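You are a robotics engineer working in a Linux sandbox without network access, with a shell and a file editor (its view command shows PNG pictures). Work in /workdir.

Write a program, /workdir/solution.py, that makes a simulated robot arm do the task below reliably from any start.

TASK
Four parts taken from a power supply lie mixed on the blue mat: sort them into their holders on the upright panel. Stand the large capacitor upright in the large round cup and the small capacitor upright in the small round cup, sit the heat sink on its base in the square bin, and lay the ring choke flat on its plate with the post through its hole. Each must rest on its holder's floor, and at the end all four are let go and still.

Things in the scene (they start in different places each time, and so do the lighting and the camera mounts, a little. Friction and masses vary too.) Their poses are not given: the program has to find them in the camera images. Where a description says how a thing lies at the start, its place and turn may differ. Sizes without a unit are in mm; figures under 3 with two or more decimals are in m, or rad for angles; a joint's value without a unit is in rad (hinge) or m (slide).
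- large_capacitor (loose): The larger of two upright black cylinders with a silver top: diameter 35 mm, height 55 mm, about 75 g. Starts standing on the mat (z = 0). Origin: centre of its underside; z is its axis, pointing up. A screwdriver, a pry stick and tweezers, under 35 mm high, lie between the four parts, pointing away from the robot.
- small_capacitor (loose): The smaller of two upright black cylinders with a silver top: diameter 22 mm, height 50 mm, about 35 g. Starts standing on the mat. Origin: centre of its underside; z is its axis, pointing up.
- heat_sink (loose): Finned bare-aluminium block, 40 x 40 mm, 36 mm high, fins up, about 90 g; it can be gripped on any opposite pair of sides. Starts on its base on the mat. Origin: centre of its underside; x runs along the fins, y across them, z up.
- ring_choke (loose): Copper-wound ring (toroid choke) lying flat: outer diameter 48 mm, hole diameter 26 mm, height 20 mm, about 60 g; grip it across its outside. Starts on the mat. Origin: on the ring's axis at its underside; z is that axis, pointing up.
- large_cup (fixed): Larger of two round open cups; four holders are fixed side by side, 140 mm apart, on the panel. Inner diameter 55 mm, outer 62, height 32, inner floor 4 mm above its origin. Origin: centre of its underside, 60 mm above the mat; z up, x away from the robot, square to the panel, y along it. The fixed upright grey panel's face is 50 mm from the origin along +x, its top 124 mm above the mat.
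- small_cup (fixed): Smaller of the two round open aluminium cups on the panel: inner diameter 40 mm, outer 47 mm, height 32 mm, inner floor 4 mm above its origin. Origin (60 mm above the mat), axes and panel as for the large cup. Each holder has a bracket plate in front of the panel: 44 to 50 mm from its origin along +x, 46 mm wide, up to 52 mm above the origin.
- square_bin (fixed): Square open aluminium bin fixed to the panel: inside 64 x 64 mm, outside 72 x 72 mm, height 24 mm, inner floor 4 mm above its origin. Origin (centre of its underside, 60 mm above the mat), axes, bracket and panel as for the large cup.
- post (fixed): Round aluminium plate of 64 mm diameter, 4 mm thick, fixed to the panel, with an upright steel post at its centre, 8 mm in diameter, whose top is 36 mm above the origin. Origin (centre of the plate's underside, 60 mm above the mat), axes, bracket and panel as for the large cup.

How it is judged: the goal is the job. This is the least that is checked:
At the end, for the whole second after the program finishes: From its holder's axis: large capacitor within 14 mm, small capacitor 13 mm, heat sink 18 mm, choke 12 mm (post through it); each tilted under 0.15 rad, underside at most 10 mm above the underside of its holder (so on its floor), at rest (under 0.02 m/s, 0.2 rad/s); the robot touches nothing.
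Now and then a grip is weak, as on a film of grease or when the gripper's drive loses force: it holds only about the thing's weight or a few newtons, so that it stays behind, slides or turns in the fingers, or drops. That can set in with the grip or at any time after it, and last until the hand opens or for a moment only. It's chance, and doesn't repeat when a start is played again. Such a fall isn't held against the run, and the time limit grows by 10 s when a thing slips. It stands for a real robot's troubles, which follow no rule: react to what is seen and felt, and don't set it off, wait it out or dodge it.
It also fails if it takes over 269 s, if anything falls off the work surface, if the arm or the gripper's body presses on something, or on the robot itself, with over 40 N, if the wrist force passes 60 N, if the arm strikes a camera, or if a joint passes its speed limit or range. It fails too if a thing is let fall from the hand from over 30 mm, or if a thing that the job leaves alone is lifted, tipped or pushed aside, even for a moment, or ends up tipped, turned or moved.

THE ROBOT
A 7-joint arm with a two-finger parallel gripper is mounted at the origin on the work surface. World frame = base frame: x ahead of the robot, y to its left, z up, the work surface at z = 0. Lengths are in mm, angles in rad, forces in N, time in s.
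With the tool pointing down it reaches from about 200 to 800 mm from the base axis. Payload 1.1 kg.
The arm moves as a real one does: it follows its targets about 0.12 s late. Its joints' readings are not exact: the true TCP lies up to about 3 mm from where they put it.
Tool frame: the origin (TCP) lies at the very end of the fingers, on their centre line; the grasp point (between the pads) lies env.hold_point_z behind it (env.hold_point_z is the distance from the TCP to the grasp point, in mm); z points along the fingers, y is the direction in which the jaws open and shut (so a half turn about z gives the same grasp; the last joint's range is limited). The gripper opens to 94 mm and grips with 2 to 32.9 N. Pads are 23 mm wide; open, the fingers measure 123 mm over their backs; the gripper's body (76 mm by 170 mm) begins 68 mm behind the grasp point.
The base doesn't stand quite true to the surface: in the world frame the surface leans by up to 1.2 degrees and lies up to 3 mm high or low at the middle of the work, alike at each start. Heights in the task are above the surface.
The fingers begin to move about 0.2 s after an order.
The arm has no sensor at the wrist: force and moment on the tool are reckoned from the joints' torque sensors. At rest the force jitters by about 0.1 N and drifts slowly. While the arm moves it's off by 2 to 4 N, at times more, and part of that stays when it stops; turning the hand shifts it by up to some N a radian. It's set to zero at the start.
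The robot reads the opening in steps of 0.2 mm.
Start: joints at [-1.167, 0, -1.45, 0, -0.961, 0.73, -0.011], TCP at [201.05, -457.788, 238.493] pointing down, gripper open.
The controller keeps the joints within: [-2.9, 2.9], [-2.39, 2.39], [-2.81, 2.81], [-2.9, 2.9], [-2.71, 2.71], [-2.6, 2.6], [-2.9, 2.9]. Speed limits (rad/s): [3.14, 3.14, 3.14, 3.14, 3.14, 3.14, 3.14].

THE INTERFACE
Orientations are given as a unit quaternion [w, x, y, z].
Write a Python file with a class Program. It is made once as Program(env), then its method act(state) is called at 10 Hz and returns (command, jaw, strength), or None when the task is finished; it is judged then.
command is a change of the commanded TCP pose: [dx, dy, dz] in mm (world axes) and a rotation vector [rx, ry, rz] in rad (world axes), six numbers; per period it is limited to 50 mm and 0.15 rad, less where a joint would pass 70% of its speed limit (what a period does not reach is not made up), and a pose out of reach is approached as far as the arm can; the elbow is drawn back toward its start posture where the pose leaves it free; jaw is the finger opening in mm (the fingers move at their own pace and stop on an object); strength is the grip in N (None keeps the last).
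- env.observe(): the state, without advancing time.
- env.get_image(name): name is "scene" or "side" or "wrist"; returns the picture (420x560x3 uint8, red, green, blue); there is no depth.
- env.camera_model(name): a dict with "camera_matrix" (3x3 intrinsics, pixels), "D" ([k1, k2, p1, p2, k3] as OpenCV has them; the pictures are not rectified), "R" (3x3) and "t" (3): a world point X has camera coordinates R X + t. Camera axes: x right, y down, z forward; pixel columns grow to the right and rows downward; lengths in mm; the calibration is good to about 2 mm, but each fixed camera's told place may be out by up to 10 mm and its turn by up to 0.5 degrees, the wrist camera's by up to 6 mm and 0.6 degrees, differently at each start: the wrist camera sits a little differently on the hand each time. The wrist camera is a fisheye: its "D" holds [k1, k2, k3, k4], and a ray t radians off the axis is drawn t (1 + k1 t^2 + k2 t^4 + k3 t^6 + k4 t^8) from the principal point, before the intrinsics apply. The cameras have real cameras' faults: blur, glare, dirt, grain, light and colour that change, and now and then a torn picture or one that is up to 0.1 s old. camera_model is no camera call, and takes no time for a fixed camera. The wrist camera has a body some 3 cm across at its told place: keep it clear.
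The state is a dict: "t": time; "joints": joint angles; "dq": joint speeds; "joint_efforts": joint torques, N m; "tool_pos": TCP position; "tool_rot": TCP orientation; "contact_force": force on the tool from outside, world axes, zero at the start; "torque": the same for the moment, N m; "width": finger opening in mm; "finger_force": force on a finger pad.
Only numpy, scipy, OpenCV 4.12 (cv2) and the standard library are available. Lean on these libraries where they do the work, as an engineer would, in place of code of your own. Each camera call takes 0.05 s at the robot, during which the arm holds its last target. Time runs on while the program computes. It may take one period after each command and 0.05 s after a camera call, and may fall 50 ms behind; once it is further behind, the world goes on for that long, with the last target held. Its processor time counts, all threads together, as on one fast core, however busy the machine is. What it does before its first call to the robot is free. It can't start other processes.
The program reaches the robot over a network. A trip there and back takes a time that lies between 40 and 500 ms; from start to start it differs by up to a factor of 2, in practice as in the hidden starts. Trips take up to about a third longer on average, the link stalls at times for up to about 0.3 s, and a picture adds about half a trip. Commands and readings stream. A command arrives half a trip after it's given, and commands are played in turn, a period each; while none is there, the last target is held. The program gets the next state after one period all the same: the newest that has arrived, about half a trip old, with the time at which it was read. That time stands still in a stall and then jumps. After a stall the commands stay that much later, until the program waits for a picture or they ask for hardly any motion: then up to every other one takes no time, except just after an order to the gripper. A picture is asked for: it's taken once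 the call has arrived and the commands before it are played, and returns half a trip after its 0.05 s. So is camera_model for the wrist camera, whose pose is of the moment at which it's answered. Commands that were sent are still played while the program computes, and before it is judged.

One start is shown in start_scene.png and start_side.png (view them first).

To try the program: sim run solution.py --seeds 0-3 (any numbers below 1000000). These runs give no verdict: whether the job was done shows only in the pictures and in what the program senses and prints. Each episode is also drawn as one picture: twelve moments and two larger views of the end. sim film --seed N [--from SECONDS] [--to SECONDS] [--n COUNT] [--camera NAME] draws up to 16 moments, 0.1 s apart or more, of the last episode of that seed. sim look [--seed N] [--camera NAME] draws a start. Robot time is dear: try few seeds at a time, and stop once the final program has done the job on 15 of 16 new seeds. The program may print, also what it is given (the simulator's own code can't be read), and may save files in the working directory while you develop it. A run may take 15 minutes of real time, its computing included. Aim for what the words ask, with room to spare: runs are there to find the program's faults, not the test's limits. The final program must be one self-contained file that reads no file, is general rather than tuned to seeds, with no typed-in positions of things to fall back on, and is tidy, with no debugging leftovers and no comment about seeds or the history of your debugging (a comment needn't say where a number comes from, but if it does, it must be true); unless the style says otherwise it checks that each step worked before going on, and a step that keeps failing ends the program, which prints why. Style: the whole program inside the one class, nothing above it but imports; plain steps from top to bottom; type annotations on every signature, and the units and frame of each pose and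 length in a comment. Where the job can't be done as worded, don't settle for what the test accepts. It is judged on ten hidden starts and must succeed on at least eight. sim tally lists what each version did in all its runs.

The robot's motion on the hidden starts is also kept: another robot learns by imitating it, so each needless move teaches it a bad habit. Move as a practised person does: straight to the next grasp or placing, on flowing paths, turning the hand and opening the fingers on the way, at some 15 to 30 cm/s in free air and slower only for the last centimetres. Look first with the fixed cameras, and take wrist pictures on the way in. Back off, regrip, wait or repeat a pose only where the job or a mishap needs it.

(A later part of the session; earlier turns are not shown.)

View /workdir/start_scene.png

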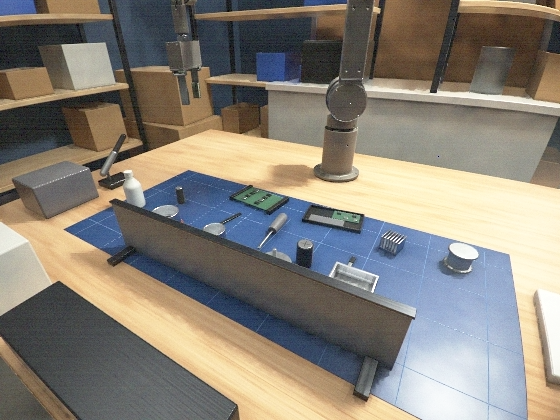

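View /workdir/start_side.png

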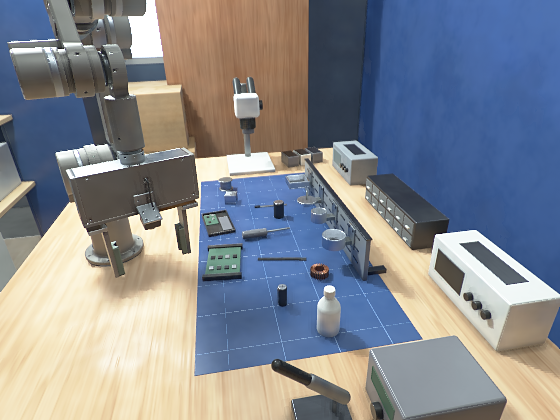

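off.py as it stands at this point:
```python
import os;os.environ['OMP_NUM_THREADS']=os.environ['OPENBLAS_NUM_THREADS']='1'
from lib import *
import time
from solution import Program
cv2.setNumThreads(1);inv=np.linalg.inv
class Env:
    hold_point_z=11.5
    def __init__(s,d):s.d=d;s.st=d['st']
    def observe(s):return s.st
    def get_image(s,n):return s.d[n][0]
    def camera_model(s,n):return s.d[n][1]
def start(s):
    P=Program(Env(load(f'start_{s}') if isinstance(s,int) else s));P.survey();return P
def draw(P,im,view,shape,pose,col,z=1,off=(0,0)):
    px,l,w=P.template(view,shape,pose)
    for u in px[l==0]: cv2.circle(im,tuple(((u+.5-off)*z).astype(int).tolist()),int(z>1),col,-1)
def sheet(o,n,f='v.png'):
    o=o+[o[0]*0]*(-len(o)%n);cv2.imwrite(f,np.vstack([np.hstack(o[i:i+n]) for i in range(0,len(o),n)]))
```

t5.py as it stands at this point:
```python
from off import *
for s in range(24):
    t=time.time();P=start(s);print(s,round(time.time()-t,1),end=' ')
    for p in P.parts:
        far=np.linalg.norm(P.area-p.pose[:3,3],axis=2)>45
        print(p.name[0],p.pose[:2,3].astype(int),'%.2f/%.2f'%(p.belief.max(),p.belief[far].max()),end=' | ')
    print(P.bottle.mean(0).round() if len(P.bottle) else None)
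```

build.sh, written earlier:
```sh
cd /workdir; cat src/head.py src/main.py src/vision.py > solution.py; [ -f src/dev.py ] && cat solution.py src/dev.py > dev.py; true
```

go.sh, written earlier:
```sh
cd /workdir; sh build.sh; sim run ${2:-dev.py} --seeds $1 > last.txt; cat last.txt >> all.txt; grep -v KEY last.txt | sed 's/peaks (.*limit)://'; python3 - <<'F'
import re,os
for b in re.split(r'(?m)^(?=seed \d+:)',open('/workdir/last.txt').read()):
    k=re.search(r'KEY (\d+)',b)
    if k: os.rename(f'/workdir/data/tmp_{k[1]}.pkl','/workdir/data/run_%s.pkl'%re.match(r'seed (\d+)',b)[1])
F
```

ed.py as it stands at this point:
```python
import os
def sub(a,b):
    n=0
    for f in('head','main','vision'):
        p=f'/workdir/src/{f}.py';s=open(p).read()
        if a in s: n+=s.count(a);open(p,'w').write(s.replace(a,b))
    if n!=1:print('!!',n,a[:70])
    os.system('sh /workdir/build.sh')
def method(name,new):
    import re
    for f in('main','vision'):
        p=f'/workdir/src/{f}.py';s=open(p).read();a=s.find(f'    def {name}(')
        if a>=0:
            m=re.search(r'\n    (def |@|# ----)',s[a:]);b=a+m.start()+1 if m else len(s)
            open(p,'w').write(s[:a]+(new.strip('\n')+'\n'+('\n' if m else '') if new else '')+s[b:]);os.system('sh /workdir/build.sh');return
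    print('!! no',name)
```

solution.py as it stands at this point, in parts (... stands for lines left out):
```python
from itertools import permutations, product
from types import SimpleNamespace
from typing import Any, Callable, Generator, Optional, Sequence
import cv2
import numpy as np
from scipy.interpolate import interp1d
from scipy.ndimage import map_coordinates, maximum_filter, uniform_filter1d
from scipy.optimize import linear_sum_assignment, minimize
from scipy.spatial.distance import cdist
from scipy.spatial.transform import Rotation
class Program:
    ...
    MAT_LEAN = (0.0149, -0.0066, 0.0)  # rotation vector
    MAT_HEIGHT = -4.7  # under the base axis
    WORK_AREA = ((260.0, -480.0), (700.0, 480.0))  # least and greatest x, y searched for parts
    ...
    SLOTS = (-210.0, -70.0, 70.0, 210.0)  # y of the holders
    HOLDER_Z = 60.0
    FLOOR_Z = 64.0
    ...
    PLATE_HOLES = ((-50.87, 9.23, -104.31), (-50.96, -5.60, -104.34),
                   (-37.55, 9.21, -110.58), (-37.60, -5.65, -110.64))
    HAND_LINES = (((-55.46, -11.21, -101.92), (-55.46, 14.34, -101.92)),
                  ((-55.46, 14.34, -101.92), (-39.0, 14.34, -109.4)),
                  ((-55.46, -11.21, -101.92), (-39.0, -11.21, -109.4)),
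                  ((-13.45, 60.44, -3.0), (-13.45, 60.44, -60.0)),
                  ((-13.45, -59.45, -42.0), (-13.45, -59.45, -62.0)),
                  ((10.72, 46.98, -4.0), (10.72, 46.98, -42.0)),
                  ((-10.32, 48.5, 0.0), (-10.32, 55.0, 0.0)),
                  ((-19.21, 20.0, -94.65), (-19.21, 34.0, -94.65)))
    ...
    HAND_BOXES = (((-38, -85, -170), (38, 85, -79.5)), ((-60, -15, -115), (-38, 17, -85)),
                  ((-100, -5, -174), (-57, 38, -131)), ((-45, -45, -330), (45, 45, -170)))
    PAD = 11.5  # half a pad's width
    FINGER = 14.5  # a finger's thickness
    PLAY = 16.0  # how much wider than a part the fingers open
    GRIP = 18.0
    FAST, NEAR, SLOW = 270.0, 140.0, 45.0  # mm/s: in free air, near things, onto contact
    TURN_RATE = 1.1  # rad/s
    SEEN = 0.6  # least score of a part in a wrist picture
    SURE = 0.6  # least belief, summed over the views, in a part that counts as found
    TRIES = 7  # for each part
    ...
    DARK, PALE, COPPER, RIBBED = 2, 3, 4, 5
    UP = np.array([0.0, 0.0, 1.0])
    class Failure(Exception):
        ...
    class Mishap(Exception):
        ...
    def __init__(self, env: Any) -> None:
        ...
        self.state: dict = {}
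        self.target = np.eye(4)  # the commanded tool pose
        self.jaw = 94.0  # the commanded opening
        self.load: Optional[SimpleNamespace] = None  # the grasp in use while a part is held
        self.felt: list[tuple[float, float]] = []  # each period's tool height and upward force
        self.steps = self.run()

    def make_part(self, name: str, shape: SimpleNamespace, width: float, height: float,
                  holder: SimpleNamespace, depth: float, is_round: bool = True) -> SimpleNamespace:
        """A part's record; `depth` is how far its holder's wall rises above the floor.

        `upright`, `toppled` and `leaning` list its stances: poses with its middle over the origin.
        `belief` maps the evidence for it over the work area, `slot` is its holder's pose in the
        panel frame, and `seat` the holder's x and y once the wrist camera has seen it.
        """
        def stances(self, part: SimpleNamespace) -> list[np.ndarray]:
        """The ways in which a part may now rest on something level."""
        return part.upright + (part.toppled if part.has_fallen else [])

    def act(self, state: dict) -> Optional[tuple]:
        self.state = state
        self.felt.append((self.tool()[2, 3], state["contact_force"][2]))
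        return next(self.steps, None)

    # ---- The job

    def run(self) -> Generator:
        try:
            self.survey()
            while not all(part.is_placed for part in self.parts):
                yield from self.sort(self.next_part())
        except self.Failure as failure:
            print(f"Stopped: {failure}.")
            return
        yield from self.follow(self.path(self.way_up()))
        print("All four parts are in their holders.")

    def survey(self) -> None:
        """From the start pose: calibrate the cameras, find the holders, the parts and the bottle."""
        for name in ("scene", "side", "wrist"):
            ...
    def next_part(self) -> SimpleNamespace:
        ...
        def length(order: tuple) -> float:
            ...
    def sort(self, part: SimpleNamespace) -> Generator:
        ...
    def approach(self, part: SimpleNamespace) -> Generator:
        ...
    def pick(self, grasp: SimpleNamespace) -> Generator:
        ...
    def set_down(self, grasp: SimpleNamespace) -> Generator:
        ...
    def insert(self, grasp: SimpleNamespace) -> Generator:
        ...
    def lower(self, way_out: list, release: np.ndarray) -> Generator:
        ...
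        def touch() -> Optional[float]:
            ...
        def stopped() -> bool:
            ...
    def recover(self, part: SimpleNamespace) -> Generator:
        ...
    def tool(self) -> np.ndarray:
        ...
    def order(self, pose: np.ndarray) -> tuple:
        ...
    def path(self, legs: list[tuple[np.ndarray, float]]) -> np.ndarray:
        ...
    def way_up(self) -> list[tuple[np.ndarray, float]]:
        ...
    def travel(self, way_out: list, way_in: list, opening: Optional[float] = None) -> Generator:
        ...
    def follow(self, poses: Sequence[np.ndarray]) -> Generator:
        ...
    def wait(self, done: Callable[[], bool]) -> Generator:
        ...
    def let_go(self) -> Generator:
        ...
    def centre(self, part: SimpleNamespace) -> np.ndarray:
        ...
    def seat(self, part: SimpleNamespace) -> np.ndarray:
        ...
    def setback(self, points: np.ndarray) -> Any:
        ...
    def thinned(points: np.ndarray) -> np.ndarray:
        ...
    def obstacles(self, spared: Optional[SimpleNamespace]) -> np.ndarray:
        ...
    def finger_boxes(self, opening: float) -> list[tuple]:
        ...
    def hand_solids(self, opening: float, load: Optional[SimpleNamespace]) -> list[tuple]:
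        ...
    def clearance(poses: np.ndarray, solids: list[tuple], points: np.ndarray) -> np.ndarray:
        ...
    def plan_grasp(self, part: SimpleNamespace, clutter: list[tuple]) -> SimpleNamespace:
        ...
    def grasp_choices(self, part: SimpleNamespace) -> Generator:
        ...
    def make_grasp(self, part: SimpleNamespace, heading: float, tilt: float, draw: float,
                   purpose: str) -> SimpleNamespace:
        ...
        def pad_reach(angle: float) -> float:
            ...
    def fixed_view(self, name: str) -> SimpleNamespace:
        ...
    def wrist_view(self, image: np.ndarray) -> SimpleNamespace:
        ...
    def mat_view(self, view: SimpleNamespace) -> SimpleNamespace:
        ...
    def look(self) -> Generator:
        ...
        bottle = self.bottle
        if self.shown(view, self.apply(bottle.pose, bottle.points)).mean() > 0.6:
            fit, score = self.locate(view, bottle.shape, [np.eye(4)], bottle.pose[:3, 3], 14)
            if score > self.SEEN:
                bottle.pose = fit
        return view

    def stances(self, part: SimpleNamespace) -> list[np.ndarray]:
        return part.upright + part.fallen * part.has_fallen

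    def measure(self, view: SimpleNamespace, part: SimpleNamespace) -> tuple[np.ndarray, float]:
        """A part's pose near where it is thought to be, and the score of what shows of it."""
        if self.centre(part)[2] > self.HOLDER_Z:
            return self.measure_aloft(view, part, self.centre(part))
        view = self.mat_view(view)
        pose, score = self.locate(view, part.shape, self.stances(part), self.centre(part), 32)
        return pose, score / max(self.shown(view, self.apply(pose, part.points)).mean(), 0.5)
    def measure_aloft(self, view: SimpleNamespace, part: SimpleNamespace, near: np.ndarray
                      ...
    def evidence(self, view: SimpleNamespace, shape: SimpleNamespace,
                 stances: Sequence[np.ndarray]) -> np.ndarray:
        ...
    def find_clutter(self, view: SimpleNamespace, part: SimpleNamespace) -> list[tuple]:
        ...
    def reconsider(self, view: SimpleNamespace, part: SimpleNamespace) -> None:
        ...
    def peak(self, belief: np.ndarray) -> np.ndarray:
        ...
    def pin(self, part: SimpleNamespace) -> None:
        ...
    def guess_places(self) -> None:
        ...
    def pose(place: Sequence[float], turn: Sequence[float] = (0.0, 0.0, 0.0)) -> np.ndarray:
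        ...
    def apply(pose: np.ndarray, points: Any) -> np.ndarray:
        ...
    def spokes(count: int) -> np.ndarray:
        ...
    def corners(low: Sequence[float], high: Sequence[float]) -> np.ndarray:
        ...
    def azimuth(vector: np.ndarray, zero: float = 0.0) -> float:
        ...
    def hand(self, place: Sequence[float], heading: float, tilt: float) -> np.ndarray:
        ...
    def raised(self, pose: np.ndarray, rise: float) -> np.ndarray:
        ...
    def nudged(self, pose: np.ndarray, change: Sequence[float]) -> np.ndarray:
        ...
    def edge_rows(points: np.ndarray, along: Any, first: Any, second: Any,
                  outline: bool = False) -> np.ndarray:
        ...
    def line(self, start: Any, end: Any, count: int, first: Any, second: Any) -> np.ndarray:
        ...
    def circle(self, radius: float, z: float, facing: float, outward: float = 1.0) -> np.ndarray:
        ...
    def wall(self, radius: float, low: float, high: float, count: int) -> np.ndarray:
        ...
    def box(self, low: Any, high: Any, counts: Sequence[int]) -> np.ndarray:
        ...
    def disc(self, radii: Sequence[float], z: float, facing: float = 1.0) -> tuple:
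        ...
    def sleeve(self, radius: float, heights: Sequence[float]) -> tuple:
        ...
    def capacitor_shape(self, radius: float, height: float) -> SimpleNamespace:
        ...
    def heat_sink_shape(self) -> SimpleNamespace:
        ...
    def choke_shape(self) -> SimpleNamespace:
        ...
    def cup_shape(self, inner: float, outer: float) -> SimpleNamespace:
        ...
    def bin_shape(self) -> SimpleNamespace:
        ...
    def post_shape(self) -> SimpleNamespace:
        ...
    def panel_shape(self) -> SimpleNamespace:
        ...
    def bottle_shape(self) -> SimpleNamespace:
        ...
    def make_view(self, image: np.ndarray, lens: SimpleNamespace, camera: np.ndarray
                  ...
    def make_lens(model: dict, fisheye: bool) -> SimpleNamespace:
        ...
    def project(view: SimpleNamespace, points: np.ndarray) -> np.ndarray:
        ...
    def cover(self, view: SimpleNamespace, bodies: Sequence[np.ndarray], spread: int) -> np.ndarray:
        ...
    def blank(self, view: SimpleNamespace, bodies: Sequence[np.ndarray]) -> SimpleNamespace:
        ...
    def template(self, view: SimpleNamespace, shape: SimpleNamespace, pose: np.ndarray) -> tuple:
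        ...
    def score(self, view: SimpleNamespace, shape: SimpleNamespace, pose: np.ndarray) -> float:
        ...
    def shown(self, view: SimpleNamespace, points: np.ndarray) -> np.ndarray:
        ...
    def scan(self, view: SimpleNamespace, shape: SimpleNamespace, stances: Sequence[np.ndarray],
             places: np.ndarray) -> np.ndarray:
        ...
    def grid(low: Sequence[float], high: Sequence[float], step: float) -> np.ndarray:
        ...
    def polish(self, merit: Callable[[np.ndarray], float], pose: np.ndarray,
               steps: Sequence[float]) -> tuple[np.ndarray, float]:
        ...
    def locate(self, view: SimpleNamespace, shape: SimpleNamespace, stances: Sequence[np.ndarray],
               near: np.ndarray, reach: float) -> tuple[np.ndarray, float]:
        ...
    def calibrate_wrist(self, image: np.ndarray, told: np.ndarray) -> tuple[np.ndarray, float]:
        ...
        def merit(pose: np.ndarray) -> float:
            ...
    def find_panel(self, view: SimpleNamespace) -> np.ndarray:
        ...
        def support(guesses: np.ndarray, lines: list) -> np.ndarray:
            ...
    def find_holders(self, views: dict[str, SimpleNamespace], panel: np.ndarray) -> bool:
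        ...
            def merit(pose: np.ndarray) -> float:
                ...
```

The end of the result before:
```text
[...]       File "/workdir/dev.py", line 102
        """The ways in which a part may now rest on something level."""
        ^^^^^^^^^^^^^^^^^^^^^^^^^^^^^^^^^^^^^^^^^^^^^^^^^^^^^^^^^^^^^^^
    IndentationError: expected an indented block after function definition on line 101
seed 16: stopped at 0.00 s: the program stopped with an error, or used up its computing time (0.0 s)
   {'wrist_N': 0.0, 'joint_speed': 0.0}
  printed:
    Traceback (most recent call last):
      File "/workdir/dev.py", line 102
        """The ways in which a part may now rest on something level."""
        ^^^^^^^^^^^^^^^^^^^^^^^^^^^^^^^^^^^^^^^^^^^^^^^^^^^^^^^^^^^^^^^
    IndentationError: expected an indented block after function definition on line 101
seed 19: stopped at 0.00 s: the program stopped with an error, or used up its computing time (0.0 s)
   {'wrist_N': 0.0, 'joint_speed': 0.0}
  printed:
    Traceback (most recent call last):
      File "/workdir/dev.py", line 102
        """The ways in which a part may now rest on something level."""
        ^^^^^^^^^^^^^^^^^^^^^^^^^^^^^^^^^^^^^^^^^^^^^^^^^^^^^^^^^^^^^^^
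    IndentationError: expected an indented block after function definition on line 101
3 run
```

```bash
cd /workdir; sed -i "s/a=s.find(f'    def {name}(')/a=s.find(f'\\\\n    def {name}(');a+=a>=0/" ed.py; sed -i 's/sh build.sh; sim/sh build.sh; python3 -m py_compile dev.py || exit 1; sim/' go.sh; python3 - <<'E'
from ed import *
method('make_part','''
    def make_part(self, name: str, shape: SimpleNamespace, width: float, height: float,
                  holder: SimpleNamespace, depth: float, is_round: bool = True) -> SimpleNamespace:
        """A part's record; `depth` is how far its holder's wall rises above the floor.

        `upright`, `toppled` and `leaning` list its stances: poses with its middle over the origin.
        `belief` maps the evidence for it over the work area, `slot` is its holder's pose in the
        panel frame, and `seat` the holder's x and y once the wrist camera has seen it.
        """
        def tilted(tilt: float, count: int, span: float = 2 * np.pi) -> list[np.ndarray]:
            rise = (height * abs(np.cos(tilt)) + width * np.sin(tilt)) / 2
            rolls = (0, np.pi / 2) if 0 < tilt < np.pi and not is_round else (0,)
            return [self.pose(rise * self.UP, span * i / count * self.UP)
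                    @ self.pose((0, 0, 0), (0, tilt, 0))
                    @ self.pose(-height / 2 * self.UP, roll * self.UP)
                    for i, roll in product(range(count), rolls)]

        turns = 1 if is_round else 12
        toppled = tilted(np.pi / 2, 20) + tilted(np.pi, turns, np.pi)
        floor = self.disc(np.array([0.3, 0.65]) * holder.edges[:, 0].max(), 0)[0]
        return SimpleNamespace(
            name=name, shape=shape, width=width, height=height, is_round=is_round, holder=holder,
            depth=depth, points=self.thinned(shape.edges[:, :3]),
            holder_points=self.thinned(np.vstack([holder.edges[:, :3], floor])),
            upright=tilted(0, turns, np.pi), toppled=toppled if height > width / 2 else [],
            leaning=tilted(0.5, 12), has_fallen=False, belief=None, pose=np.eye(4),
            slot=np.eye(4), seat=None, is_placed=False)
''')
method('stances','''
    def stances(self, part: SimpleNamespace) -> list[np.ndarray]:
        """The ways in which a part may now rest on something level."""
        return part.upright + (part.toppled if part.has_fallen else [])
''')
E
cat > t8.py <<'E'
from off import *
P=start(4);P.target=P.hand((500,0,100),0,0)
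for k,p in enumerate(P.parts):
    for q in P.parts:q.pose=P.pose((300,400,0))
    for x,y in((-10,-210),(-10,210),(-10,-70),(-33,-198),(-22,-254),(-47,-190),(-11,140),(-60,210)):
        p.pose=P.panel.pose@P.pose((x,y,0),(0,0,.5));t=time.time();g=P.plan_grasp(p,[])
        print(p.name[0],x,y,'head %.2f tilt %.2f room %.1f cost %.1f'%(g.heading,g.tilt,g.room,g.cost),(g.way_out[-1]-g.pose)[:3,3].round(),g.rest is not None,'z %.0f'%g.pose[2,3],'%.2fs'%(time.time()-t))
E
python3 t8.py; python3 t5.py | cut -c1-150
```

```text
r -10 -210 head -0.08 tilt 0.96 room 13.1 cost 3.1 [-80.   6.  50.] False z 13 0.49s
r -10 210 head -0.08 tilt 0.96 room 6.8 cost 4.1 [-80.   6.  50.] False z 13 0.83s
r -10 -70 head -0.08 tilt 0.61 room 9.1 cost 2.3 [-80.   6.  50.] False z 10 0.25s
r -33 -198 head -0.08 tilt 0.61 room 11.1 cost 2.0 [-50.   4.  50.] False z 10 0.24s
r -22 -254 head 0.18 tilt 0.61 room 10.7 cost 2.0 [-25.  -5.  50.] False z 10 0.26s
r -47 -190 head -0.34 tilt 0.35 room 7.8 cost 1.4 [-24.   8.  50.] False z 7 0.16s
r -11 140 head -0.08 tilt 0.96 room 7.3 cost 3.3 [-50.   4.  50.] False z 13 0.63s
r -60 210 head -0.08 tilt 0.35 room 16.0 cost 1.2 [-25.   2.  50.] False z 7 0.11s
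l -10 -210 head -0.08 tilt 0.96 room 7.5 cost 7.4 [-80.   6.  50.] True z 13 1.03s
l -10 210 head -0.08 tilt 0.96 room 6.7 cost 8.1 [-80.   6.  50.] True z 13 1.23s
l -10 -70 head -0.08 tilt 0.79 room 7.5 cost 7.0 [-80.   6.  50.] True z 12 1.15s
l -33 -198 head -0.60 tilt 0.61 room 6.4 cost 3.1 [-21.  14.  50.] False z 38 0.55s
l -22 -254 head 0.71 tilt 0.61 room 9.9 cost 2.6 [-19. -16.  50.] False z 38 0.42s
l -47 -190 head -0.34 tilt 0.00 room 10.0 cost 0.5 [-24.   8.  50.] False z 32 0.05s
l -11 140 head -0.08 tilt 0.96 room 7.3 cost 7.7 [-80.   6.  50.] True z 13 1.31s
l -60 210 head -0.08 tilt 0.00 room 8.4 cost 0.1 [ 0.  0. 50.] False z 32 0.03s
s -10 -210 head -0.08 tilt 0.96 room 8.5 cost 7.1 [-80.   6.  50.] True z 13 0.89s
s -10 210 head -0.08 tilt 0.96 room 6.7 cost 8.1 [-80.   6.  50.] True z 13 1.00s
s -10 -70 head -0.08 tilt 0.79 room 8.2 cost 6.7 [-80.   6.  50.] True z 12 1.22s
s -33 -198 head -0.34 tilt 0.61 room 5.1 cost 4.1 [-24.   8.  50.] False z 38 0.83s
s -22 -254 head 0.71 tilt 0.61 room 9.9 cost 2.6 [-19. -16.  50.] False z 38 0.42s
s -47 -190 head -0.34 tilt 0.00 room 9.9 cost 0.2 [ 0.  0. 50.] False z 32 0.04s
s -11 140 head -0.08 tilt 0.96 room 8.9 cost 7.3 [-80.   6.  50.] True z 13 1.29s
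s -60 210 head -0.08 tilt 0.00 room 12.5 cost 0.0 [ 0.  0. 50.] False z 32 0.04s
h -10 -210 head 0.42 tilt 0.96 room 12.0 cost 7.8 [-73. -33.  50.] True z 13 0.37s
h -10 210 head 0.42 tilt 0.96 room -0.0 cost 69.5 [-73. -33.  50.] True z 13 0.30s
h -10 -70 head 0.42 tilt 0.79 room 8.9 cost 7.2 [-73. -33.  50.] True z 12 0.28s
h -33 -198 head 0.42 tilt 0.79 room 11.9 cost 7.0 [-46. -20.  50.] True z 12 0.33s
h -22 -254 head 0.42 tilt 0.61 room 8.0 cost 2.4 [-23. -10.  50.] False z 30 0.07s
h -47 -190 head 5.13 tilt 0.61 room 8.2 cost 2.8 [-10.  23.  50.] False z 30 0.10s
h -11 140 head 0.42 tilt 0.96 room -0.9 cost 67.4 [-23. -10.  50.] False z 33 0.29s
h -60 210 head 0.42 tilt 0.96 room 8.7 cost 2.5 [-23. -10.  50.] False z 33 0.08s
0 2.0 r [440  24] 2.13/0.00 | l [404 216] 2.05/0.35 | s [ 540 -288] 1.36/0.34 | h [ 492 -372] 0.33/0.30 | 
Traceback (most recent call last):
  File "/workdir/t5.py", line 7, in <module>
    print(P.bottle.mean(0).round() if len(P.bottle) else None)
                                      ~~~^^^^^^^^^^
TypeError: object of type 'types.SimpleNamespace' has no len()
```

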